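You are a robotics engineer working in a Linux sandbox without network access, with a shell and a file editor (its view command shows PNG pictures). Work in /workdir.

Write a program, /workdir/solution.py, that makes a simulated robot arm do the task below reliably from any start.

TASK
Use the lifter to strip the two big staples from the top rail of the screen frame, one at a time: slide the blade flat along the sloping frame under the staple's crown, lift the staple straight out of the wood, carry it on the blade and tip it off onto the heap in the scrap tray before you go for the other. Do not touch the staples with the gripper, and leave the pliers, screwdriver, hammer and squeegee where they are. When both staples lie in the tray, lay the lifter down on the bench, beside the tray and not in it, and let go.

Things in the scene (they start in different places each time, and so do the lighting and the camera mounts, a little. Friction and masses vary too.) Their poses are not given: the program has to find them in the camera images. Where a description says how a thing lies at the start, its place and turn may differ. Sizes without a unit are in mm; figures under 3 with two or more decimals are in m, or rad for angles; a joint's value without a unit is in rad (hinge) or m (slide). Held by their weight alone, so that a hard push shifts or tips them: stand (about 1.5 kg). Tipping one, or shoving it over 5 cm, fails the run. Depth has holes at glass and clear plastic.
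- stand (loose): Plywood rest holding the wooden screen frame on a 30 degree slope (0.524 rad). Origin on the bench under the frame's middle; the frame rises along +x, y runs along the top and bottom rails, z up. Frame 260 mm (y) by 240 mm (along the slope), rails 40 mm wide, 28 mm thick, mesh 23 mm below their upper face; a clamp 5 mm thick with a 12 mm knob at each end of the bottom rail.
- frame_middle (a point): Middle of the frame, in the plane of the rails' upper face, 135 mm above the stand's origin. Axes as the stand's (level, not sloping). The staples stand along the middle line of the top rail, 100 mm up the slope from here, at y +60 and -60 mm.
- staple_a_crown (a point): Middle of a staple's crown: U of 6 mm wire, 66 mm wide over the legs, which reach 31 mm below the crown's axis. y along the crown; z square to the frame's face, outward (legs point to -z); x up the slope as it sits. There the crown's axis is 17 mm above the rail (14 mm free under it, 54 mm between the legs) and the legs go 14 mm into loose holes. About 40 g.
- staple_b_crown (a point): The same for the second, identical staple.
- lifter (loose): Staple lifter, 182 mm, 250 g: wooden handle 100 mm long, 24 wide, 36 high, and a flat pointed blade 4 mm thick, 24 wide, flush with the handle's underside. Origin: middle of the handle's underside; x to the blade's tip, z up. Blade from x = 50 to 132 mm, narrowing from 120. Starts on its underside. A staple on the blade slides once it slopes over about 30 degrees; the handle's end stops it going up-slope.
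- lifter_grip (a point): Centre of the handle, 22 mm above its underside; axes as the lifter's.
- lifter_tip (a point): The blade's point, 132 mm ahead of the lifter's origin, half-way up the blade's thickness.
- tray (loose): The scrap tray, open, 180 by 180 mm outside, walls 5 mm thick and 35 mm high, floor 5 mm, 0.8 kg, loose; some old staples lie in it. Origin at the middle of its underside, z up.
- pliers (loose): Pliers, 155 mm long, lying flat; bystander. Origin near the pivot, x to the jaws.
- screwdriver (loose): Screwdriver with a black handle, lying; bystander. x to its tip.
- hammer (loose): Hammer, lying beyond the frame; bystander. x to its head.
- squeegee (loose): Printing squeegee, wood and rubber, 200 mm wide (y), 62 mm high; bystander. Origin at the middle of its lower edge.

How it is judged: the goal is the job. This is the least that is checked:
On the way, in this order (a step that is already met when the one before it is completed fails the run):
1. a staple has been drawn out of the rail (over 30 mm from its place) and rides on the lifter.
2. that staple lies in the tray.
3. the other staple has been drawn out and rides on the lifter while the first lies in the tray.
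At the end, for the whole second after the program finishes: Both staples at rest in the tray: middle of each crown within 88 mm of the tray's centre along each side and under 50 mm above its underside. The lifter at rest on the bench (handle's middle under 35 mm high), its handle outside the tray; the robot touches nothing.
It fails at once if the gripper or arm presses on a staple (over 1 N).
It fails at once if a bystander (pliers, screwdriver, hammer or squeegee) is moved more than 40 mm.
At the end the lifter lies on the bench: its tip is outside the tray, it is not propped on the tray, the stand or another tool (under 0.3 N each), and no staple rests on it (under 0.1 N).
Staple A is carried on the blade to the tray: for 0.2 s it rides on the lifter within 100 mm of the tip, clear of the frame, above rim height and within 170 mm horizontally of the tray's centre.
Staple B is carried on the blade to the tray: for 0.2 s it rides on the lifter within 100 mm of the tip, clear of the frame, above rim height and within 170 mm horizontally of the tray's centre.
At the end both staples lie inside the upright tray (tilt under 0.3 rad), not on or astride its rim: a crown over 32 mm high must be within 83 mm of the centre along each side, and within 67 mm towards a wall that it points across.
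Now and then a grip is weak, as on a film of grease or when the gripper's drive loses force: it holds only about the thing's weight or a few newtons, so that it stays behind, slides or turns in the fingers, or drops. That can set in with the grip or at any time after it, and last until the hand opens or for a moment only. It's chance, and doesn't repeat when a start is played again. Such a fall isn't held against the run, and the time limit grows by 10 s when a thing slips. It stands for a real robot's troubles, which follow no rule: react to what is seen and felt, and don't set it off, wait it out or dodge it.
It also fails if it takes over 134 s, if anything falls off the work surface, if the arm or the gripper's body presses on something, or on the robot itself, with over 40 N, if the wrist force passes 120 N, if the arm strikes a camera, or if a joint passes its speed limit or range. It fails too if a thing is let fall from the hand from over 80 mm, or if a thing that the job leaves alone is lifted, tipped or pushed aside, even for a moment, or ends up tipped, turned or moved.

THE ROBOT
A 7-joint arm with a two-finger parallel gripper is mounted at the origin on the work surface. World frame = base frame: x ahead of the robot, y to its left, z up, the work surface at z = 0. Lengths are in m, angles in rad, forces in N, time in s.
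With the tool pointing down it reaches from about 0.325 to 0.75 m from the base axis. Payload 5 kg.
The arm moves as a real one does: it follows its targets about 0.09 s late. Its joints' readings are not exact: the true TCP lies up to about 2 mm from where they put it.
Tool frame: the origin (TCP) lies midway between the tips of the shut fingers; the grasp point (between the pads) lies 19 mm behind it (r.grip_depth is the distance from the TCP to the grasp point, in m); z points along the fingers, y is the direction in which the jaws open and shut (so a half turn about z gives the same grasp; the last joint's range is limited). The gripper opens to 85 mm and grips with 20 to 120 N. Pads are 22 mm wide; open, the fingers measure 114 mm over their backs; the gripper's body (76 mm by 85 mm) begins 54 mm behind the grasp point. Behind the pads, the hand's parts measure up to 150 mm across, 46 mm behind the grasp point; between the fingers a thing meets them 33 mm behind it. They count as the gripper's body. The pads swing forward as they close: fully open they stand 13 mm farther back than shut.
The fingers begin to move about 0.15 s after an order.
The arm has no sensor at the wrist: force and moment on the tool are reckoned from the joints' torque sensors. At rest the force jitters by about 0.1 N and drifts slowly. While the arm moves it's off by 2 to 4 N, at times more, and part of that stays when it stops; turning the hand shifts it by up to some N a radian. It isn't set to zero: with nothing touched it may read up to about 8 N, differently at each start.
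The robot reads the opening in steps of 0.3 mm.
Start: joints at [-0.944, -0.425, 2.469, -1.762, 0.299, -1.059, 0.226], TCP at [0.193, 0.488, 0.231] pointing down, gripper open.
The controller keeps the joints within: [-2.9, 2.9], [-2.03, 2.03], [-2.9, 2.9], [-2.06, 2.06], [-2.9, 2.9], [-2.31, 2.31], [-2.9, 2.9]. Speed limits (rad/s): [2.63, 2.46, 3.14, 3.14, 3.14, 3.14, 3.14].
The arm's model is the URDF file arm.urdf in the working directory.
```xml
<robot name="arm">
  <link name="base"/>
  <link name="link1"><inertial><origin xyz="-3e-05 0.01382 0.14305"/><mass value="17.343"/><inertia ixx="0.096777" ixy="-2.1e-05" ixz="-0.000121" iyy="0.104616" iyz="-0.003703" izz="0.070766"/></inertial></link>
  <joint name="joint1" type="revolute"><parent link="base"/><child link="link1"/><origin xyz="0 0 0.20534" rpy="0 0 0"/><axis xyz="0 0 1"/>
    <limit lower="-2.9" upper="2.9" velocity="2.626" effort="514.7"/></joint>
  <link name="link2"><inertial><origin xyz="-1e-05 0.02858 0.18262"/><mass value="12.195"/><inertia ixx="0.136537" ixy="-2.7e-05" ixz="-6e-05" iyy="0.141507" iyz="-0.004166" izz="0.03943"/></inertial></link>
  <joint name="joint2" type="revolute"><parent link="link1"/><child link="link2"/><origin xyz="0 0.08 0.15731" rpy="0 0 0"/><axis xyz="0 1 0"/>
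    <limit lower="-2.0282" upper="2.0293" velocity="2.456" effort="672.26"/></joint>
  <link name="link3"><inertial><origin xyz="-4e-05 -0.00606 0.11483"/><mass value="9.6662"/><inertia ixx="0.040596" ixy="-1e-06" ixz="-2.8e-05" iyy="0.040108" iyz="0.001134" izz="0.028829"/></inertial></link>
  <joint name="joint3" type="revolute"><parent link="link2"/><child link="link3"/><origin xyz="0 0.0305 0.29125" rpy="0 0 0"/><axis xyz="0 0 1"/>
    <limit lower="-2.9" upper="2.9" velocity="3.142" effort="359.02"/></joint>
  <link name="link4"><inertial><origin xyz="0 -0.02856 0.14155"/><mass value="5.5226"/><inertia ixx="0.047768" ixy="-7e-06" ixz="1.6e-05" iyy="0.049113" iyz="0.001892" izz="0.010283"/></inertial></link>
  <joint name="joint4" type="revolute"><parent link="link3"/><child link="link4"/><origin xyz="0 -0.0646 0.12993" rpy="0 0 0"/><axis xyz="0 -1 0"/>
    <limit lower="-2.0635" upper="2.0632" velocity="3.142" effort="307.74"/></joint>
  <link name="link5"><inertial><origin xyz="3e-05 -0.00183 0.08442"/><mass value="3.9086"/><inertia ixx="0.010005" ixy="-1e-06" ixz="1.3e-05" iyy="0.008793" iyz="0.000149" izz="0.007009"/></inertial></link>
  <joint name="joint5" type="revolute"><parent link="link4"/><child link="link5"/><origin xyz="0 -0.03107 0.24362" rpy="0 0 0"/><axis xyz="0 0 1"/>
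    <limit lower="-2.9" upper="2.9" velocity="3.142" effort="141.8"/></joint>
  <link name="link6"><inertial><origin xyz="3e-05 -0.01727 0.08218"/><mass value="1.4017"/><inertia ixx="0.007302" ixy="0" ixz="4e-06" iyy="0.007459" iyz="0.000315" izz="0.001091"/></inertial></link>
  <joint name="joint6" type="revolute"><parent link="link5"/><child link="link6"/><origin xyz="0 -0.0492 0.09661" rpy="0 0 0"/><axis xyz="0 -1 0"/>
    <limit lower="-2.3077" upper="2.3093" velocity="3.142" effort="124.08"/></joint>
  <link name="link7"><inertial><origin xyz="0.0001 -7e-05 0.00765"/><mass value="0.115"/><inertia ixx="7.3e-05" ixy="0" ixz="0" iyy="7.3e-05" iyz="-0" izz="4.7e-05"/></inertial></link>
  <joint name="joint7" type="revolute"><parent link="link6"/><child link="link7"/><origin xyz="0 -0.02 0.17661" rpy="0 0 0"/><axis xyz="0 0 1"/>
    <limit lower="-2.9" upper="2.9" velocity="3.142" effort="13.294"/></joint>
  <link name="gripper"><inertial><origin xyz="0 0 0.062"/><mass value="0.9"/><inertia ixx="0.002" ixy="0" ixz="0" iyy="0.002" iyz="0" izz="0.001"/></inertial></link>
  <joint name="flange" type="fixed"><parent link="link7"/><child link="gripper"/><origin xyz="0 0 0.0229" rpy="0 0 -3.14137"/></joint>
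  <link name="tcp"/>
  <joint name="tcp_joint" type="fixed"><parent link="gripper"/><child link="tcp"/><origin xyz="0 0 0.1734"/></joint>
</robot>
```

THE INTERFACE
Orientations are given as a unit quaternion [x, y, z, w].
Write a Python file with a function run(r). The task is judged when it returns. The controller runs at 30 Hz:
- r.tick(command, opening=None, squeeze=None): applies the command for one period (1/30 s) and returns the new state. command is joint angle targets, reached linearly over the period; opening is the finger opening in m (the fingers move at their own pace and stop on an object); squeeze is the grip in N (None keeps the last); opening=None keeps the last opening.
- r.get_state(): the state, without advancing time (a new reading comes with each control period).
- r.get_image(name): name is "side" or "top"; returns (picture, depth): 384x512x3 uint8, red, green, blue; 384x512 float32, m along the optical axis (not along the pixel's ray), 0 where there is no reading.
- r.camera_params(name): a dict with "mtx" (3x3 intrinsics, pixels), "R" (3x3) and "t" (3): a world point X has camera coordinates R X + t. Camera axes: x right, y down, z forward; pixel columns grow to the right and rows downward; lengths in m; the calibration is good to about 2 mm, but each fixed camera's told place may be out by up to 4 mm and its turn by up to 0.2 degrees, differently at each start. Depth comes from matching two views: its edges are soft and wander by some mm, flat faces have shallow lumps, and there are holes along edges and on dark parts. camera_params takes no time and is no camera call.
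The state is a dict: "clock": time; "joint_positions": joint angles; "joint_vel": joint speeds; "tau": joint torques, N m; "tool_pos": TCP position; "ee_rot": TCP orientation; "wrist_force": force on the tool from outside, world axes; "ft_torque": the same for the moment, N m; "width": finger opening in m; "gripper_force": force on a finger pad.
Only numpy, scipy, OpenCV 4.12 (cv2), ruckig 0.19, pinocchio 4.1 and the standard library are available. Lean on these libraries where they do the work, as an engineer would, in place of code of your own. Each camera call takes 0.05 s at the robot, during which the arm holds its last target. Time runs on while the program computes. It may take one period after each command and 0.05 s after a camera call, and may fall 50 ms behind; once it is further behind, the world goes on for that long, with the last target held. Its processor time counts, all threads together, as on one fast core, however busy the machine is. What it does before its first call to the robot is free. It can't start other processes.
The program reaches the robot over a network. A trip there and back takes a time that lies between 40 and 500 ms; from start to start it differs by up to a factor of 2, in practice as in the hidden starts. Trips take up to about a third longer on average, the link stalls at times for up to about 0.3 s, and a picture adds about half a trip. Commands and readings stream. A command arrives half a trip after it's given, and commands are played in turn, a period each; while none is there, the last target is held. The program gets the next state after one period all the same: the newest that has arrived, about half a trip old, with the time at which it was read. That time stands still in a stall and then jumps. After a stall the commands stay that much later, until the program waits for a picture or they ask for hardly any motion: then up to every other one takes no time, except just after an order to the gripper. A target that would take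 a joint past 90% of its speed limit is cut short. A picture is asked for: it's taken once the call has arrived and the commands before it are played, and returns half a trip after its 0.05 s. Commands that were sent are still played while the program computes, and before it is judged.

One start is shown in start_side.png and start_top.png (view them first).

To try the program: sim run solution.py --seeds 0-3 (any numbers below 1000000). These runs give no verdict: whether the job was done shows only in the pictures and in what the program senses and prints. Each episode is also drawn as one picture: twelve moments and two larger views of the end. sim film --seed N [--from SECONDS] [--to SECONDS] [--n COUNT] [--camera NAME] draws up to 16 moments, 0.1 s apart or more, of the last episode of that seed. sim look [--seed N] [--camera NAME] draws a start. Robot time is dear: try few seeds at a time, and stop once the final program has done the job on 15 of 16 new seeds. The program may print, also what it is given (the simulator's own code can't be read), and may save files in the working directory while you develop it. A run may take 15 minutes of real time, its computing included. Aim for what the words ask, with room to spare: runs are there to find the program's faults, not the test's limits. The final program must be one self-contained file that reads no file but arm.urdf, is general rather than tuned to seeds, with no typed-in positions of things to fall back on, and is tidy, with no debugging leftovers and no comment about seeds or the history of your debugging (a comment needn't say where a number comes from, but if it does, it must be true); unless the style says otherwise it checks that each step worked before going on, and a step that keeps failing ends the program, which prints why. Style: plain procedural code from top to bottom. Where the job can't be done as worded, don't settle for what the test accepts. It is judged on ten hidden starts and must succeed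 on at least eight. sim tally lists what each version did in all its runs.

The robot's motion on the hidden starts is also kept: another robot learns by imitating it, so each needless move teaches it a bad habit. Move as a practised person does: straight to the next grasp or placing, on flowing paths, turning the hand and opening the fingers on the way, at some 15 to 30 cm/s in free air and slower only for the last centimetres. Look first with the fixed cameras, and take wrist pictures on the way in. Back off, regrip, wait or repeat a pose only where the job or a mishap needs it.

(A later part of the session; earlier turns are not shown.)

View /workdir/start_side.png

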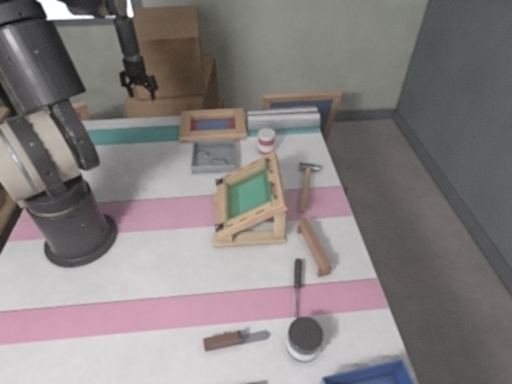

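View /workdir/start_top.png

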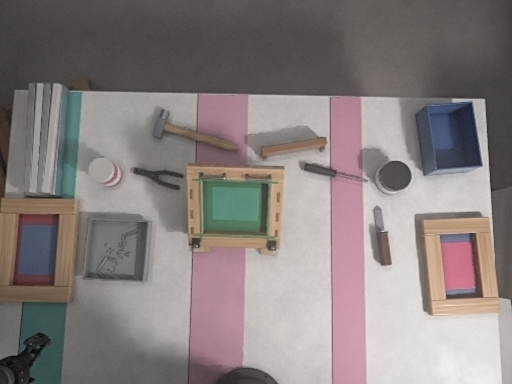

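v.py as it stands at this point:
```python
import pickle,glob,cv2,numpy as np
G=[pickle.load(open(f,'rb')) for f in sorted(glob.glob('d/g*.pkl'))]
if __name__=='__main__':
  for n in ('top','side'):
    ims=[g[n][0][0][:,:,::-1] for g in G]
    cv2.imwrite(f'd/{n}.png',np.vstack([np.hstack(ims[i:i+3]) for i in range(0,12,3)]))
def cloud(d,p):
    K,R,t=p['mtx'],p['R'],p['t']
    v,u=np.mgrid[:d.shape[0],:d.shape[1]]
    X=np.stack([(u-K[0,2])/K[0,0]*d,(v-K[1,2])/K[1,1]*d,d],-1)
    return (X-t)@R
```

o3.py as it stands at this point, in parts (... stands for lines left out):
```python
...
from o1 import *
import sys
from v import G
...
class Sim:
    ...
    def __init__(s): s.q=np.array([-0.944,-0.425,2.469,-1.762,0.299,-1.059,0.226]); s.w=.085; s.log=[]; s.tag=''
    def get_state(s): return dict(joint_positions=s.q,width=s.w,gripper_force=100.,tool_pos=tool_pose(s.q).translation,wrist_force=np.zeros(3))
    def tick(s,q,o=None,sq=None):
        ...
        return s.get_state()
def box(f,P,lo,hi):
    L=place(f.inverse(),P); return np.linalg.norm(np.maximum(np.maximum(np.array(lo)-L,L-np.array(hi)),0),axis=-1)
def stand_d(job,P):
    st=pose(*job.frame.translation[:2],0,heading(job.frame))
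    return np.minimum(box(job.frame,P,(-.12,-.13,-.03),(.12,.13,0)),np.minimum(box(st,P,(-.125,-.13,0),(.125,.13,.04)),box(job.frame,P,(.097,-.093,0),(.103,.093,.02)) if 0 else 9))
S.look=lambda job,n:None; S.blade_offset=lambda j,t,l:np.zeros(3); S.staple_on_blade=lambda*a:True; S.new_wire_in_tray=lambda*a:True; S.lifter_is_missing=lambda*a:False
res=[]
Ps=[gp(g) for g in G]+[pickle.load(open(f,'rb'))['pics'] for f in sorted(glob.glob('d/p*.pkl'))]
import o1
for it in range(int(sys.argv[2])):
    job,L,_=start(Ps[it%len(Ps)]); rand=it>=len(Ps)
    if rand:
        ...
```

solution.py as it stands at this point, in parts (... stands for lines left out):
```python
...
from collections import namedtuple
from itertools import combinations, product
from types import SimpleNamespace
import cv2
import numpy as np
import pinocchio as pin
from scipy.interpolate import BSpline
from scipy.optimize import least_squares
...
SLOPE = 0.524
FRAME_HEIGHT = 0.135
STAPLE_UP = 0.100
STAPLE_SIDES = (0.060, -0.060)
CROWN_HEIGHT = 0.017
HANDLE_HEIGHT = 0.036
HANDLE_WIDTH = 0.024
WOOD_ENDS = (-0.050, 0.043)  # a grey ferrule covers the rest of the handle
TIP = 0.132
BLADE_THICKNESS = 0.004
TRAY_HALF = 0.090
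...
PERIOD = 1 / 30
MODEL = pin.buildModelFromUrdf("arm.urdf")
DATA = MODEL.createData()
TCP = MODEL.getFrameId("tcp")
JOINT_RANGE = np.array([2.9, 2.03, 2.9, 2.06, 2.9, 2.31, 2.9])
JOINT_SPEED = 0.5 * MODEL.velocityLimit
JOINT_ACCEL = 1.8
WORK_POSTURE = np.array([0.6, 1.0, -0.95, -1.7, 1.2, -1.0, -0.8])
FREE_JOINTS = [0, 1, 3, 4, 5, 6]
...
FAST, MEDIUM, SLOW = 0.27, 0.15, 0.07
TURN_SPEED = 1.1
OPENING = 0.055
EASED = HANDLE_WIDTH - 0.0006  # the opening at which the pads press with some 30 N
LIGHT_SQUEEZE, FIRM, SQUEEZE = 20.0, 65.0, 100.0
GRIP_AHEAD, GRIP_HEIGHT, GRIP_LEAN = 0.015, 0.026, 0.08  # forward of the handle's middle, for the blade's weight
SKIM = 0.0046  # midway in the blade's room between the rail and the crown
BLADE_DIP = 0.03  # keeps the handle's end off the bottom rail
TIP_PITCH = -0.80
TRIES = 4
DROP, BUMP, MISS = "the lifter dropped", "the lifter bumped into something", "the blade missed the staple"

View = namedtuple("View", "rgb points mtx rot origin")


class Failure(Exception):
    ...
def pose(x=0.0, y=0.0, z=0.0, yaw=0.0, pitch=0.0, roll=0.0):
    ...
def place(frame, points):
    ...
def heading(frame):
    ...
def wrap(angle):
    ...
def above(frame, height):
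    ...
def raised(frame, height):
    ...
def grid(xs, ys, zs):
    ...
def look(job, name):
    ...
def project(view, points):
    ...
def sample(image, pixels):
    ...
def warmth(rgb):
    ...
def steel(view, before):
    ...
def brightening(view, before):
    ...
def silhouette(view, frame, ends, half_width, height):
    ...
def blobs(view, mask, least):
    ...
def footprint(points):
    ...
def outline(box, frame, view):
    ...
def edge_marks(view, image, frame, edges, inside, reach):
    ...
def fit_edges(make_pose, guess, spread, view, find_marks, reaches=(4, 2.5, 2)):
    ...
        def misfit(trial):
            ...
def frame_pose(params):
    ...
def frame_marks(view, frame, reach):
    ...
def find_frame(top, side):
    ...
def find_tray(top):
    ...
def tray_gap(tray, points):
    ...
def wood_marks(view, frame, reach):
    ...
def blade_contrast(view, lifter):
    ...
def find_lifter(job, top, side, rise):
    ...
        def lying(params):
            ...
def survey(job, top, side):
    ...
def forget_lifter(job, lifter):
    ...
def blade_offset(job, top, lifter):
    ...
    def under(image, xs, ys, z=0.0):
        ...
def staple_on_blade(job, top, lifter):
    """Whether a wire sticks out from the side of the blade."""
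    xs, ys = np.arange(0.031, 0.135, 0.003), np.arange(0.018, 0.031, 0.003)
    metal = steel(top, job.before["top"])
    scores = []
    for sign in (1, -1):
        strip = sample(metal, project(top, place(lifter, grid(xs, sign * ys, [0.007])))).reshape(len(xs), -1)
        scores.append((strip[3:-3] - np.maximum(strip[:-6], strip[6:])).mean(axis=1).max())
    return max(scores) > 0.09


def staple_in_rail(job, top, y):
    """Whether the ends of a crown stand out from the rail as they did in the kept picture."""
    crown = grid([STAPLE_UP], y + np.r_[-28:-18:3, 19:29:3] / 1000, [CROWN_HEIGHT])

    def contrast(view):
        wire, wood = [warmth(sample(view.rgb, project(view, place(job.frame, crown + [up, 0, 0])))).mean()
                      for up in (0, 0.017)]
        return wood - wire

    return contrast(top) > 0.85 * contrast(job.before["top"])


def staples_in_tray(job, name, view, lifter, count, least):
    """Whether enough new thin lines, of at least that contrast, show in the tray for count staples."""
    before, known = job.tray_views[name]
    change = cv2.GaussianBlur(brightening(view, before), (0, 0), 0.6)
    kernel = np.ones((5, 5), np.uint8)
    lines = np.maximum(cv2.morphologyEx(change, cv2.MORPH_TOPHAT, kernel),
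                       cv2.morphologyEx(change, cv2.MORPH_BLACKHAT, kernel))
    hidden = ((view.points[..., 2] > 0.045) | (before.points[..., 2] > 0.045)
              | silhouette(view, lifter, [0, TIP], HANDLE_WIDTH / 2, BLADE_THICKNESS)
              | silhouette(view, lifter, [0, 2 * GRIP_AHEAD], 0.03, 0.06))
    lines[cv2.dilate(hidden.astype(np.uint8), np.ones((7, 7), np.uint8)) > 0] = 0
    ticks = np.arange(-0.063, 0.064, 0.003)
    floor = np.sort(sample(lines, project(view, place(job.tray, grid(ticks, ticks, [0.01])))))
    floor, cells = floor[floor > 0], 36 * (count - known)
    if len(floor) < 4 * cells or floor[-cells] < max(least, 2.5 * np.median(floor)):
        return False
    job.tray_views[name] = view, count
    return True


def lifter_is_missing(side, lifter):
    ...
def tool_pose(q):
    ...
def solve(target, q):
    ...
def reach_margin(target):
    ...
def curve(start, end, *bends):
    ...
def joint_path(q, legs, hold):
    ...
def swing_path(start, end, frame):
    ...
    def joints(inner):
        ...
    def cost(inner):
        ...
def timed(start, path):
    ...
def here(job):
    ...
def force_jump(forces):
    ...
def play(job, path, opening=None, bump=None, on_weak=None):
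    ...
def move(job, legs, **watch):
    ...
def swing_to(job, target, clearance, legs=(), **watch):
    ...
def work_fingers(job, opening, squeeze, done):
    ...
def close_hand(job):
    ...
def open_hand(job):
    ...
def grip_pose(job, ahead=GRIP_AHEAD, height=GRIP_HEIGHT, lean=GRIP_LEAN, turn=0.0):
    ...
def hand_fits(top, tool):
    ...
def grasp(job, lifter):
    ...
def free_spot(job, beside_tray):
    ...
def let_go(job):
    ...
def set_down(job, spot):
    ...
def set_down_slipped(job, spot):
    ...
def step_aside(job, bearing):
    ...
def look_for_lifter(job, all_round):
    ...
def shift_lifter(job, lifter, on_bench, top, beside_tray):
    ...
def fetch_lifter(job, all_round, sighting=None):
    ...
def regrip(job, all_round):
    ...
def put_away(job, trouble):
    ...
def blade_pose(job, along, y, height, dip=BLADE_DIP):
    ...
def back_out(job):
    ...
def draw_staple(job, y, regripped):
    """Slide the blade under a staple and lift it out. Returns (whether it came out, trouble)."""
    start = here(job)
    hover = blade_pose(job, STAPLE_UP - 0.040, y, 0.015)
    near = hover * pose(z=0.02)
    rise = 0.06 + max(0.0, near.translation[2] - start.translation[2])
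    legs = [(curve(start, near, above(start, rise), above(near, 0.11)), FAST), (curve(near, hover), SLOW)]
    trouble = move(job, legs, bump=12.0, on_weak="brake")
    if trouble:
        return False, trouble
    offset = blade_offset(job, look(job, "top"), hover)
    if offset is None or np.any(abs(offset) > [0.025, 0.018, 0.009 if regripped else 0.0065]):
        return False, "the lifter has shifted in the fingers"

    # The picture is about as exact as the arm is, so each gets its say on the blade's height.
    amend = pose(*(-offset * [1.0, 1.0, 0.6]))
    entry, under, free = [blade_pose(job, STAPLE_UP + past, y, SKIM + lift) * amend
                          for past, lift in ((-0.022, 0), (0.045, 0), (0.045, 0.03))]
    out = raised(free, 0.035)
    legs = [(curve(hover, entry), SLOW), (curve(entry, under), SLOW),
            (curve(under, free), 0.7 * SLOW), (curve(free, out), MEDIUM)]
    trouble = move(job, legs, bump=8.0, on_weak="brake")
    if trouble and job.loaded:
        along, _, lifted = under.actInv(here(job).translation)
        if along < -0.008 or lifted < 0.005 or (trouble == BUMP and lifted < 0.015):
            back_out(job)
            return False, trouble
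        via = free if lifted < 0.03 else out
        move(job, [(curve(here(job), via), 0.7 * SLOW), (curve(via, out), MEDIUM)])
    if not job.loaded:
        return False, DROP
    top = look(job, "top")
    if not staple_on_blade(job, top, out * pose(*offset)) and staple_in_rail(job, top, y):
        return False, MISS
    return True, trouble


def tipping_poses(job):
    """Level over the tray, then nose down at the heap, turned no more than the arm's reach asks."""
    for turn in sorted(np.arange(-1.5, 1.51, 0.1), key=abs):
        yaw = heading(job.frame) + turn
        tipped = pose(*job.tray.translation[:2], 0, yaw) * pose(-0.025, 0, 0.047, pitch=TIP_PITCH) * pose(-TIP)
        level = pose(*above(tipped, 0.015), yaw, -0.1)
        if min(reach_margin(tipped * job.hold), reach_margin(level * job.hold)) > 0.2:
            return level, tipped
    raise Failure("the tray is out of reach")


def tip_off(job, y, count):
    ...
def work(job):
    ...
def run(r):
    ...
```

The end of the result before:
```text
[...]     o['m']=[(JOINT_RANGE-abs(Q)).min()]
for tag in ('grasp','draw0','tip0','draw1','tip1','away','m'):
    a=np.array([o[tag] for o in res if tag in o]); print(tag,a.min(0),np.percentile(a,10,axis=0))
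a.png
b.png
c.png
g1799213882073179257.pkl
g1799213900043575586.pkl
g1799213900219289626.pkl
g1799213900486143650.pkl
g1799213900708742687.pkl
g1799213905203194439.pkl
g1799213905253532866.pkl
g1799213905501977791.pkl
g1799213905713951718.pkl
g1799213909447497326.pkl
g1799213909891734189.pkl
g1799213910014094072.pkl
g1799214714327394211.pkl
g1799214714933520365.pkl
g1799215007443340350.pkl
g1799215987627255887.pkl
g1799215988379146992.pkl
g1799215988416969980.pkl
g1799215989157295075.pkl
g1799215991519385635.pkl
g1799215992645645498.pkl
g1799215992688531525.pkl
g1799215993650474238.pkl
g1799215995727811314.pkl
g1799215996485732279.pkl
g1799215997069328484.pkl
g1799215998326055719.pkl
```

```bash
cd /workdir && sed -i 's/new_wire_in_tray/staples_in_tray/' o3.py && echo BEFORE && python3 o3.py 1 130 2>&1 | grep -v "^{" | tail -22 && cp solution.py v29.py && sed -i 's/pose(-0.025, 0, 0.047, pitch=TIP_PITCH)/pose(-TIP_SHORT, 0, TIP_HEIGHT, pitch=TIP_PITCH)/; s/^TIP_PITCH = -0.80/TIP_PITCH, TIP_HEIGHT = -0.80, 0.047\nTIP_SHORT = 0.045  # a staple flies and topples forward from the tip onto the heap/' solution.py && echo AFTER && python3 o3.py 1 130 2>&1 | grep -v "^{"| tail -22
```

```text
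BEFORE
 3 T 25.5 vmax 0.27 margin 0.12 tray [0.44 0.36] spot [0.29 0.25] -0.4 tipyaw -0.31 gap 0.041
 16 T 25.5 vmax 0.27 margin 0.12 tray [0.432 0.364] spot [0.305 0.235] -0.2 tipyaw -0.32 gap 0.043
 30 T 24.6 vmax 0.27 margin 0.12 tray [ 0.452 -0.384] spot [ 0.305 -0.26 ] 0.2 tipyaw 0.24 gap 0.042
 37 T 23.9 vmax 0.27 margin 0.13 tray [ 0.436 -0.324] spot [ 0.335 -0.185] 0.0 tipyaw 0.03 gap 0.033
 43 T 25.2 vmax 0.27 margin 0.12 tray [0.472 0.316] spot [0.335 0.205] -0.4 tipyaw -0.46 gap 0.046
 46 T 24.3 vmax 0.27 margin 0.13 tray [ 0.444 -0.4  ] spot [ 0.305 -0.275] 0.2 tipyaw 0.28 gap 0.042
 48 T 24.8 vmax 0.27 margin 0.13 tray [ 0.46 -0.4 ] spot [ 0.29  -0.395] 1.2 tipyaw 0.38 gap 0.036
 54 T 25.9 vmax 0.27 margin 0.12 tray [0.432 0.356] spot [0.275 0.25 ] -0.4 tipyaw -0.34 gap 0.04
 59 T 24.9 vmax 0.27 margin 0.12 tray [0.444 0.284] spot [0.29 0.19] -0.4 tipyaw -0.35 gap 0.037
 64 T 23.8 vmax 0.27 margin 0.12 tray [ 0.428 -0.288] spot [ 0.305 -0.14 ] 0.0 tipyaw -0.14 gap 0.04
grasp [0.    0.198 0.    0.093] [0.054 0.217 0.054 0.165]
draw0 [0.007 0.136 0.    0.093] [0.05  0.198 0.049 0.165]
tip0 [0.039 0.053 0.064 0.118] [0.041 0.053 0.075 0.172]
draw1 [0.048 0.053 0.061 0.118] [0.053 0.053 0.065 0.172]
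tip1 [0.041 0.053 0.064 0.118] [0.041 0.053 0.075 0.172]
away [0.035 0.011 0.084 0.144] [0.068 0.02  0.114 0.174]
m [0.105] [0.118]
AFTER
 3 T 25.5 vmax 0.27 margin 0.12 tray [0.44 0.36] spot [0.29 0.25] -0.4 tipyaw -0.31 gap 0.041
 4 T 25.2 vmax 0.27 margin 0.12 tray [0.48  0.348] spot [0.32  0.385] -1.4 tipyaw -0.34 gap 0.044
 11 T 24.3 vmax 0.27 margin 0.12 tray [ 0.436 -0.384] spot [ 0.32  -0.245] 0.0 tipyaw -0.03 gap 0.037
 16 T 25.6 vmax 0.27 margin 0.12 tray [0.432 0.364] spot [0.305 0.235] -0.2 tipyaw -0.22 gap 0.043
 30 T 24.7 vmax 0.27 margin 0.12 tray [ 0.452 -0.384] spot [ 0.305 -0.26 ] 0.2 tipyaw 0.14 gap 0.042
 37 T 24.0 vmax 0.27 margin 0.13 tray [ 0.436 -0.324] spot [ 0.335 -0.185] 0.0 tipyaw 0.03 gap 0.033
 40 T 25.9 vmax 0.27 margin 0.12 tray [0.456 0.356] spot [0.29 0.4 ] -1.4 tipyaw -0.35 gap 0.044
 43 T 25.4 vmax 0.27 margin 0.12 tray [0.472 0.316] spot [0.305 0.22 ] -0.4 tipyaw -0.36 gap 0.044
 48 T 24.9 vmax 0.27 margin 0.13 tray [ 0.46 -0.4 ] spot [ 0.29  -0.395] 1.2 tipyaw 0.28 gap 0.036
 59 T 25.1 vmax 0.27 margin 0.12 tray [0.444 0.284] spot [0.29 0.19] -0.4 tipyaw -0.25 gap 0.037
 61 T 24.7 vmax 0.27 margin 0.13 tray [ 0.464 -0.356] spot [ 0.35  -0.215] 0.0 tipyaw 0.06 gap 0.039
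 64 T 23.7 vmax 0.27 margin 0.12 tray [ 0.428 -0.288] spot [ 0.305 -0.14 ] 0.0 tipyaw -0.14 gap 0.04
grasp [0.    0.198 0.    0.093] [0.054 0.217 0.054 0.165]
draw0 [0.007 0.136 0.    0.093] [0.05  0.198 0.049 0.165]
tip0 [0.041 0.038 0.075 0.13 ] [0.041 0.038 0.075 0.183]
draw1 [0.049 0.038 0.06  0.131] [0.054 0.038 0.065 0.183]
tip1 [0.041 0.038 0.075 0.13 ] [0.041 0.038 0.075 0.183]
away [0.035 0.011 0.06  0.158] [0.068 0.018 0.105 0.185]
m [0.105] [0.118]
```

```bash
cd /workdir && sim run solution.py --seeds 200-203 --film; sim tally | tail -1
cat > ends.py <<'E'
import cv2,numpy as np,sys,glob,os
rows=[]
for s in sys.argv[1:]:
    f=max(glob.glob(f'pics/film_*_{s}.png'),key=os.path.getmtime); im=cv2.imread(f)[675:]
    a=np.hstack([im[90:420,40:560],im[120:450,640:1040]]); cv2.putText(a,s,(5,25),0,.9,(0,0,255),2); rows.append(a)
cv2.imwrite('d/a.png',np.vstack([np.hstack(rows[i:i+2]) for i in range(0,len(rows),2)]))
E
python3 ends.py 200 201 202 203
```

View /workdir/d/a.png

```text
seed 200: ran (33.62 s, 0.17 s of it while the program computed)
  peaks (forces smoothed over 0.04 s; joint_speed as a share of its limit): {'wrist_N': 25.44, 'joint_speed': 0.4}
  printed:
    The grip is weak.
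    Both staples lie in the tray and the lifter lies beside it.
seed 201: ran (31.49 s, 0.17 s of it while the program computed)
  peaks (forces smoothed over 0.04 s; joint_speed as a share of its limit): {'wrist_N': 32.62, 'joint_speed': 0.5}
  printed:
    Both staples lie in the tray and the lifter lies beside it.
seed 202: ran (32.42 s, 0.18 s of it while the program computed)
  peaks (forces smoothed over 0.04 s; joint_speed as a share of its limit): {'wrist_N': 31.63, 'joint_speed': 0.5}
  printed:
    Both staples lie in the tray and the lifter lies beside it.
seed 203: ran (33.85 s, 0.17 s of it while the program computed)
  peaks (forces smoothed over 0.04 s; joint_speed as a share of its limit): {'wrist_N': 32.39, 'joint_speed': 0.51}
  printed:
    Both staples lie in the tray and the lifter lies beside it.
seed 200 drawn, picture: /workdir/pics/film_125_200.png
seed 201 drawn, picture: /workdir/pics/film_125_201.png
seed 202 drawn, picture: /workdir/pics/film_125_202.png
seed 203 drawn, picture: /workdir/pics/film_125_203.png
4 run
version 30, solution.py as it stands: 4 runs, on seeds 200-203; peak wrist force 33 N, highest fall 40 mm, largest shift of a thing to be left alone 4 mm
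```

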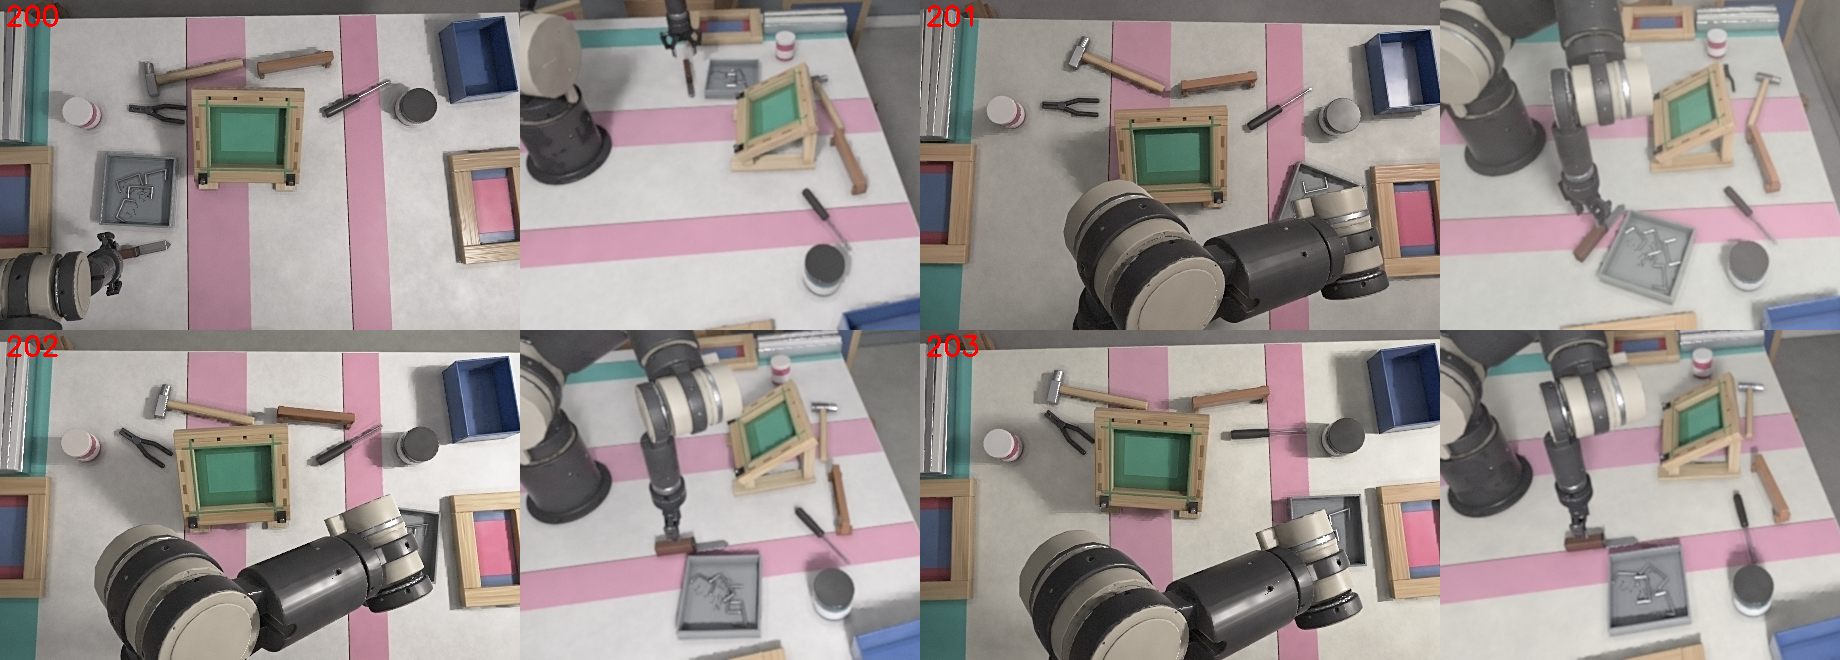

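```bash
cd /workdir && sim run solution.py --seeds 204-209 --film | grep -v drawn; sim tally | tail -1; python3 ends.py 204 205 206 207 208 209
```

View /workdir/d/a.png

```text
seed 204: ran (45.07 s, 0.18 s of it while the program computed)
  peaks (forces smoothed over 0.04 s; joint_speed as a share of its limit): {'wrist_N': 35.7, 'joint_speed': 0.4}
  printed:
    Staple 1: the blade missed the staple.
    Both staples lie in the tray and the lifter lies beside it.
seed 205: ran (33.51 s, 0.17 s of it while the program computed)
  peaks (forces smoothed over 0.04 s; joint_speed as a share of its limit): {'wrist_N': 27.72, 'joint_speed': 0.39}
  printed:
    Both staples lie in the tray and the lifter lies beside it.
seed 206: ran (29.98 s, 0.17 s of it while the program computed)
  peaks (forces smoothed over 0.04 s; joint_speed as a share of its limit): {'wrist_N': 32.01, 'joint_speed': 0.5}
  printed:
    Both staples lie in the tray and the lifter lies beside it.
seed 207: ran (31.57 s, 0.17 s of it while the program computed)
  peaks (forces smoothed over 0.04 s; joint_speed as a share of its limit): {'wrist_N': 35.69, 'joint_speed': 0.46}
  printed:
    Both staples lie in the tray and the lifter lies beside it.
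seed 208: ran (33.59 s, 0.16 s of it while the program computed)
  peaks (forces smoothed over 0.04 s; joint_speed as a share of its limit): {'wrist_N': 27.7, 'joint_speed': 0.51}
  printed:
    Both staples lie in the tray and the lifter lies beside it.
seed 209: ran (35.51 s, 0.17 s of it while the program computed)
  peaks (forces smoothed over 0.04 s; joint_speed as a share of its limit): {'wrist_N': 24.5, 'joint_speed': 0.39}
  printed:
    The grip is weak.
    Both staples lie in the tray and the lifter lies beside it.
6 run
version 30, solution.py as it stands: 10 runs, on seeds 200-209; peak wrist force 36 N, highest fall 40 mm, largest shift of a thing to be left alone 4 mm
```

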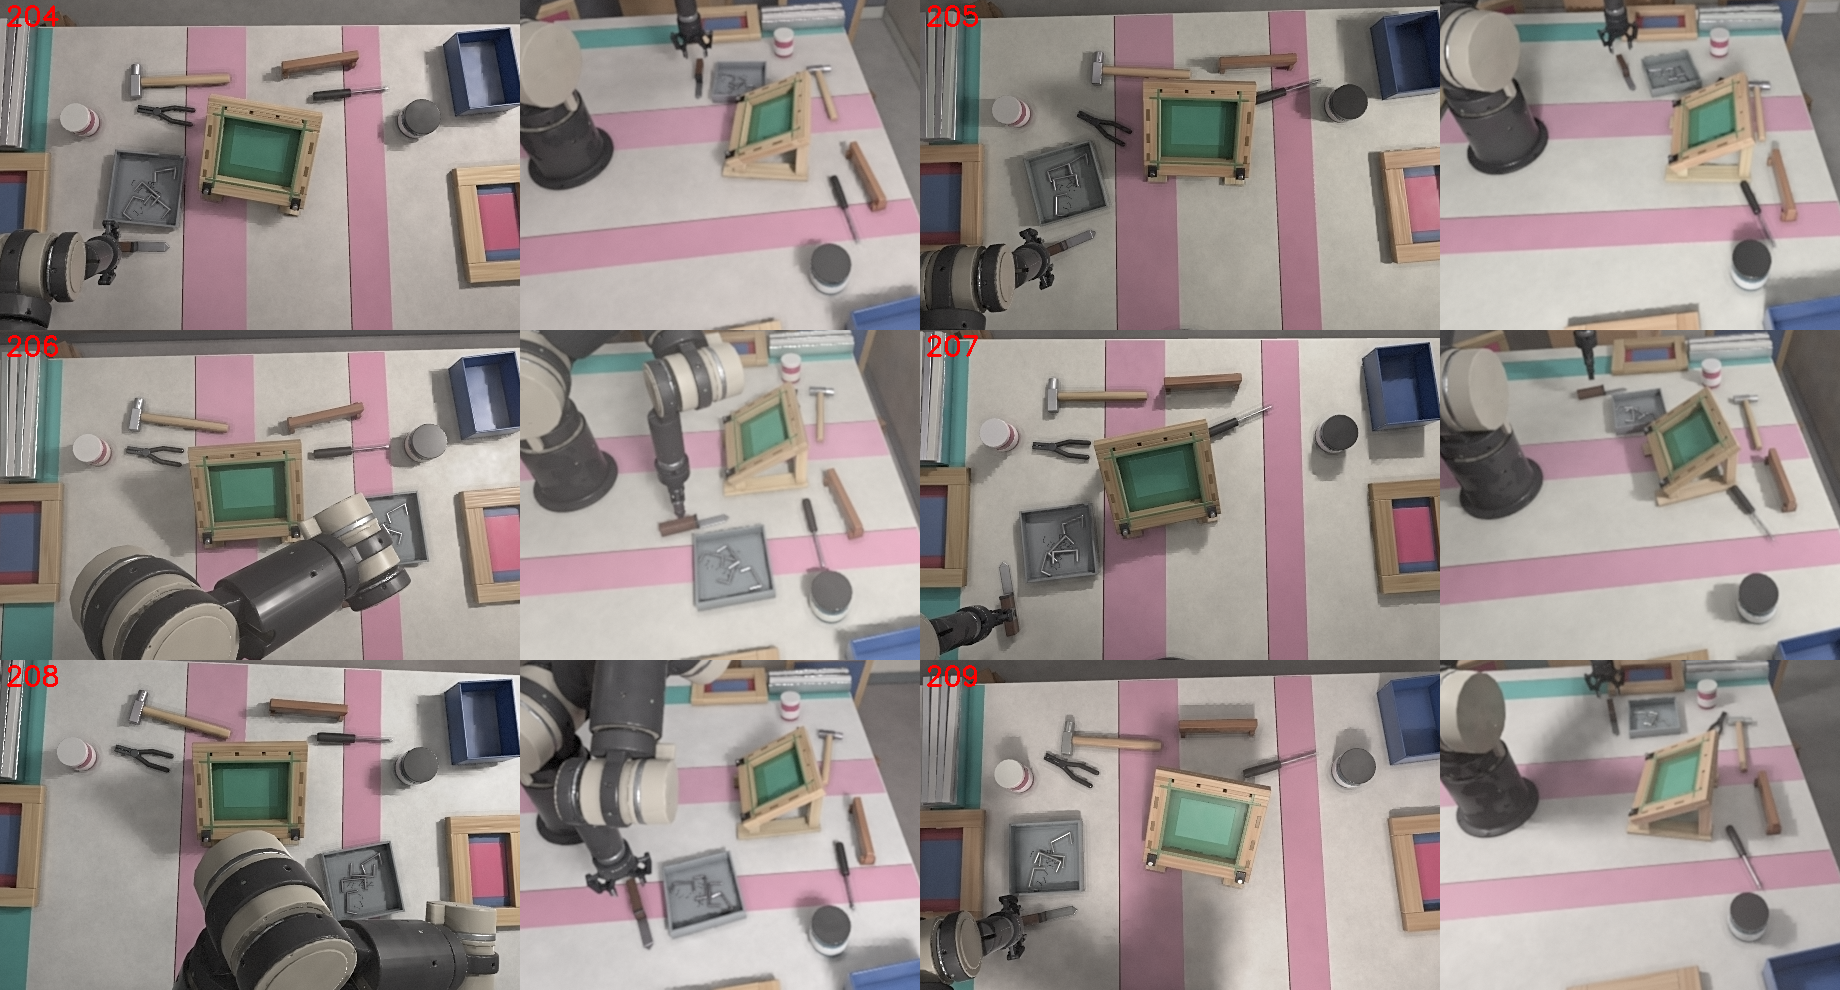

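```bash
cd /workdir && sim film --seed 204 --from 7 --to 16 --n 16 --camera side; sim film --seed 204 --from 9.5 --to 14.5 --n 4 --camera top
```

View /workdir/pics/part_13_204.png

View /workdir/pics/part_14_204.png

```text
picture: /workdir/pics/part_13_204.png
picture: /workdir/pics/part_14_204.png
```

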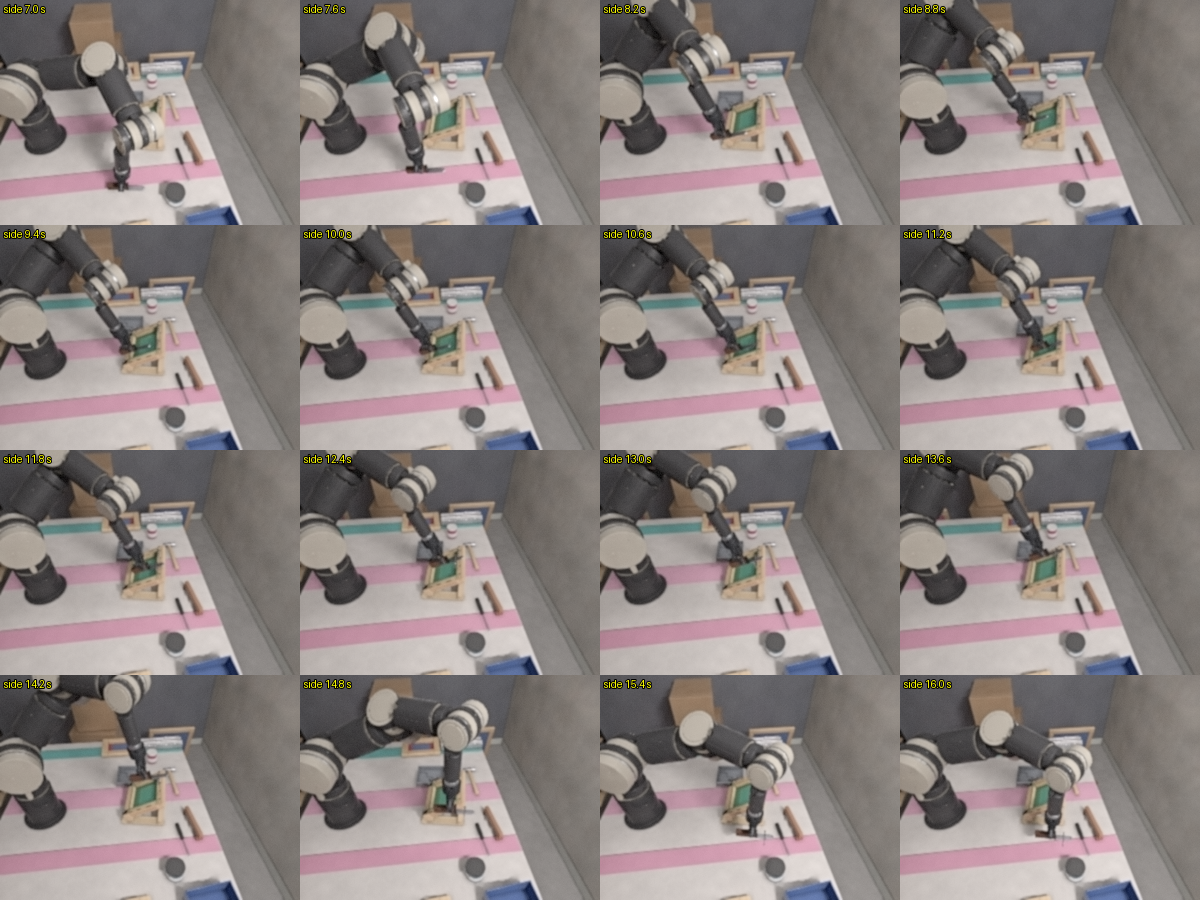

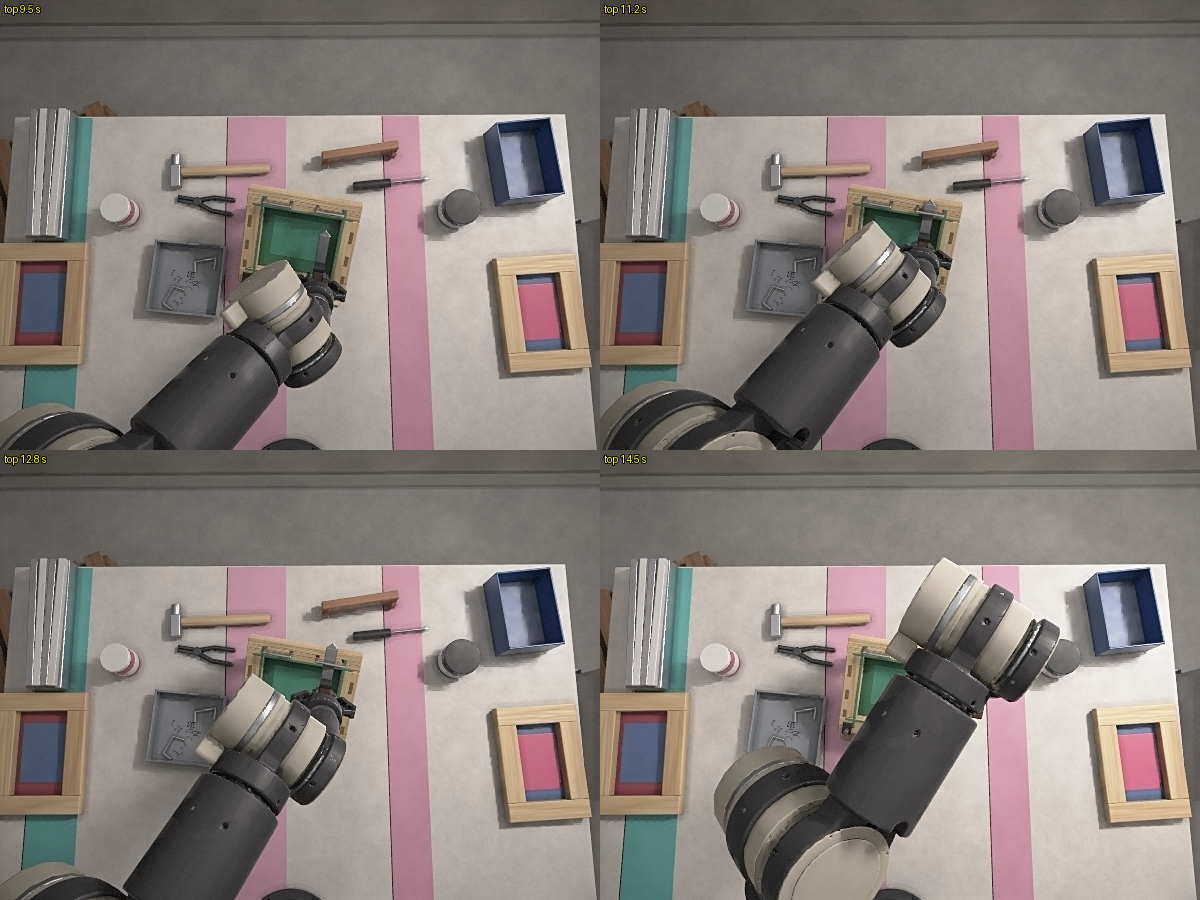

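```bash
cd /workdir && cat o1.py | head -30; cat > o13.py <<'E'
from o1 import *
from v import G
Ps=[gp(g) for g in G]
R=[]
for P in Ps[:64]:
    job,L,_=start(P); top=job.before['top']
    for y in STAPLE_SIDES:
        c=place(job.frame,[STAPLE_UP,y,CROWN_HEIGHT]); n=job.frame.rotation[:,2]; x=job.frame.rotation[:,0]
        row=[]
        for d in (n*.02+[0,0,.035], n*.055, n*.055-x*.01, n*.055-x*.02):
            p=job.frame.actInv(c+d); e=job.frame.actInv(top.origin); s=(CROWN_HEIGHT-e[2])/(p[2]-e[2]); row.append((e+s*(p-e))[0]-STAPLE_UP)
        R.append(row)
R=np.array(R)*1000; print(top.origin); print(R.min(0),R.mean(0),R.max(0))
E
python3 o13.py
```

```text
import glob,pickle,numpy as np,cv2,time
import solution as S
from solution import *
np.set_printoptions(precision=3,suppress=True,linewidth=200)
class R:
    grip_depth=.0187
    def __init__(s,P): s.P=P; s.i={'side':0,'top':1}
    def at(s,i): s.i={'side':i,'top':i+1}
    def get_image(s,n): return s.P[s.i[n]][2]
    def camera_params(s,n): return s.P[s.i[n]][3]
def start(P):
    job=SimpleNamespace(r=R(P),before={},shifts={"top": np.zeros(3), "side": np.zeros(3)}); job.hold=grip_pose(job)
    survey(job,look(job,'top'),look(job,'side')); top=job.first_top=job.before['top']
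    L,lie=find_lifter(job,top,job.before['side'],top.points[...,2]); forget_lifter(job,L); return job,L,lie
def gp(g): return [(0,n,g[n][0],g[n+'_p']) for n in('side','top')]
if __name__=='__main__':
  from v import G
  for g in G:
    job,L,lie=start(gp(g)); print(lie,L.translation,round(heading(L),2))
  for f in sorted(glob.glob('d/r*.pkl')):
    D=pickle.load(open(f,'rb')); P=D['pics']; job,L,lie=start(P); hold=pin.SE3(D['hold']); print('--',lie)
    Ls=[tool_pose(p[4]['joint_positions'])*hold.inverse() for p in P]
    for i in (2,8):
        y=job.frame.actInv(Ls[i].translation)[1]
        job.r.at(i); blade_offset(job,Ls[i]); a=staple_in_rail(job,look(job,'top'),y); job.r.at(i+2); top=look(job,'top'); b=staple_on_blade(job,top,Ls[i+3]); c=staple_in_rail(job,top,y)
        job.r.at(i+4); side=look(job,'side'); d=new_wire_in_tray(job,side,job.tray_view,Ls[i+4],3.6e-4); job.tray_view=side; print('=',a,b,c,d)
  for f in sorted(glob.glob('d/p*.pkl')):
    D=pickle.load(open(f,'rb')); P=D['pics']; job,L,lie=start(P); job.r.at(4); top,side=look(job,'top'),look(job,'side'); before=job.before['top']
    rise = (top.points[..., 2] - before.points[..., 2]) * (brightening(top, before) < -0.15)
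    F=find_lifter(job,top,side,rise); print(F and (F[1],F[0].translation,heading(F[0]),hand_fits(top,F[0]*job.hold)))
[ 0.463 -0.018  1.27 ]
[ -5.373 -26.174 -36.76  -47.346] [ -0.854 -21.163 -31.726 -42.289] [  2.18  -17.786 -28.325 -38.865]
```

```bash
cd /workdir && python3 - <<'E'
s=open('solution.py').read()
old=s[s.index("    entry, under, free = [blade_pose"):s.index("    legs = [(curve(hover, entry), SLOW)")]
new='''    # Lifted square to the frame all the way, the staple shows apart from its old place in the top picture.
    entry, under, free, out = [blade_pose(job, STAPLE_UP + past, y, SKIM + lift) * amend
                               for past, lift in ((-0.022, 0), (0.045, 0), (0.045, 0.03), (0.045, 0.065))]
'''
s=s.replace(old,new); open('solution.py','w').write(s)
d=s.replace("    return max(scores) > 0.09","    print('onblade',np.round(scores,2),'rail',staple_in_rail(job,top,np.sign(job.frame.actInv(lifter.translation)[1])*.06))\n    return max(scores) > 0.09")
d=d.replace("    return contrast(top) > 0.85","    print('railratio',round(contrast(top)/contrast(job.before['top']),2))\n    return contrast(top) > 0.85")
d=d.replace("    if len(floor) < 4 * cells or","    print('tray',name,len(floor),len(floor)>cells and (round(floor[-cells],3),round(np.median(floor),3)))\n    if len(floor) < 4 * cells or")
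open('debug.py','w').write(d)
E
python3 o3.py 1 100 2>&1 | tail -7; sim run debug.py --seeds 204,205,34,209 --film
```

```text
grasp [0.    0.2   0.    0.093] [0.054 0.219 0.054 0.165]
draw0 [0.007 0.136 0.    0.093] [0.05  0.202 0.05  0.165]
tip0 [0.046 0.038 0.076 0.13 ] [0.046 0.038 0.079 0.185]
draw1 [0.051 0.038 0.062 0.131] [0.055 0.038 0.067 0.185]
tip1 [0.046 0.038 0.076 0.13 ] [0.046 0.038 0.079 0.185]
away [0.035 0.011 0.06  0.158] [0.068 0.018 0.105 0.185]
m [0.105] [0.117]
seed 204: ran (31.67 s, 0.17 s of it while the program computed)
  peaks (forces smoothed over 0.04 s; joint_speed as a share of its limit): {'wrist_N': 35.68, 'joint_speed': 0.4}
  printed:
    railratio -0.01
    onblade [0.67 0.65] rail False
    tray side 1387 (np.float32(0.118), np.float32(0.018))
    railratio 0.28
    onblade [0.22 0.61] rail False
    tray side 1337 (np.float32(0.126), np.float32(0.018))
    Both staples lie in the tray and the lifter lies beside it.
seed 205: ran (39.63 s, 0.17 s of it while the program computed)
  peaks (forces smoothed over 0.04 s; joint_speed as a share of its limit): {'wrist_N': 27.72, 'joint_speed': 0.48}
  printed:
    railratio 0.45
    onblade [0.11 0.4 ] rail False
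    tray side 1801 (np.float32(0.179), np.float32(0.033))
    Staple 1: the grip weakened.
    railratio 0.5
    onblade [0.03 0.26] rail False
    tray side 1805 (np.float32(0.268), np.float32(0.021))
    Both staples lie in the tray and the lifter lies beside it.
seed 34: ran (36.81 s, 0.17 s of it while the program computed)
  peaks (forces smoothed over 0.04 s; joint_speed as a share of its limit): {'wrist_N': 23.6, 'joint_speed': 0.49}
  printed:
    The grip is weak.
    railratio 0.49
    onblade [0.23 0.36] rail False
    tray side 462 (np.float32(0.044), np.float32(0.019))
    tray top 941 (np.float32(0.07), np.float32(0.035))
    railratio 0.4
    tray top 1849 (np.float32(0.141), np.float32(0.029))
    railratio 0.66
    onblade [0.15 0.34] rail False
    tray side 395 (np.float32(0.086), np.float32(0.033))
    Both staples lie in the tray and the lifter lies beside it.
seed 209: ran (33.12 s, 0.17 s of it while the program computed)
  peaks (forces smoothed over 0.04 s; joint_speed as a share of its limit): {'wrist_N': 32.32, 'joint_speed': 0.39}
  printed:
    railratio 0.55
    onblade [0.32 0.45] rail False
    tray side 1736 (np.float32(0.078), np.float32(0.021))
    railratio 0.54
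    onblade [0.2  0.36] rail False
    tray side 1746 (np.float32(0.104), np.float32(0.022))
    Both staples lie in the tray and the lifter lies beside it.
seed 34 drawn, picture: /workdir/pics/film_135_34.png
seed 204 drawn, picture: /workdir/pics/film_135_204.png
seed 205 drawn, picture: /workdir/pics/film_135_205.png
seed 209 drawn, picture: /workdir/pics/film_135_209.png
4 run
```

```bash
cd /workdir && sim run solution.py --seeds 300-305 --film | grep -v drawn; sim tally | tail -2; python3 ends.py 300 301 302 303 304 305
```

View /workdir/d/a.png

```text
seed 300: ran (32.4 s, 0.17 s of it while the program computed)
  peaks (forces smoothed over 0.04 s; joint_speed as a share of its limit): {'wrist_N': 35.21, 'joint_speed': 0.42}
  printed:
    Both staples lie in the tray and the lifter lies beside it.
seed 301: ran (33.84 s, 0.18 s of it while the program computed)
  peaks (forces smoothed over 0.04 s; joint_speed as a share of its limit): {'wrist_N': 35.68, 'joint_speed': 0.41}
  printed:
    Both staples lie in the tray and the lifter lies beside it.
seed 302: ran (32.19 s, 0.17 s of it while the program computed)
  peaks (forces smoothed over 0.04 s; joint_speed as a share of its limit): {'wrist_N': 33.45, 'joint_speed': 0.45}
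  printed:
    Both staples lie in the tray and the lifter lies beside it.
seed 303: ran (32.42 s, 0.18 s of it while the program computed)
  peaks (forces smoothed over 0.04 s; joint_speed as a share of its limit): {'wrist_N': 31.51, 'joint_speed': 0.5}
  printed:
    Both staples lie in the tray and the lifter lies beside it.
seed 304: ran (15.42 s, 0.17 s of it while the program computed)
  peaks (forces smoothed over 0.04 s; joint_speed as a share of its limit): {'wrist_N': 19.89, 'joint_speed': 0.45}
  printed:
    Stopped: the lifter is lost from sight.
seed 305: ran (35.62 s, 0.17 s of it while the program computed)
  peaks (forces smoothed over 0.04 s; joint_speed as a share of its limit): {'wrist_N': 34.34, 'joint_speed': 0.42}
  printed:
    Both staples lie in the tray and the lifter lies beside it.
6 run
version 31, debug.py: 4 runs, on seeds 34,204-205,209; peak wrist force 36 N, highest fall 24 mm, largest shift of a thing to be left alone 1 mm
version 32, solution.py as it stands: 6 runs, on seeds 300-305; peak wrist force 36 N, highest fall 30 mm, largest shift of a thing to be left alone 23 mm
```

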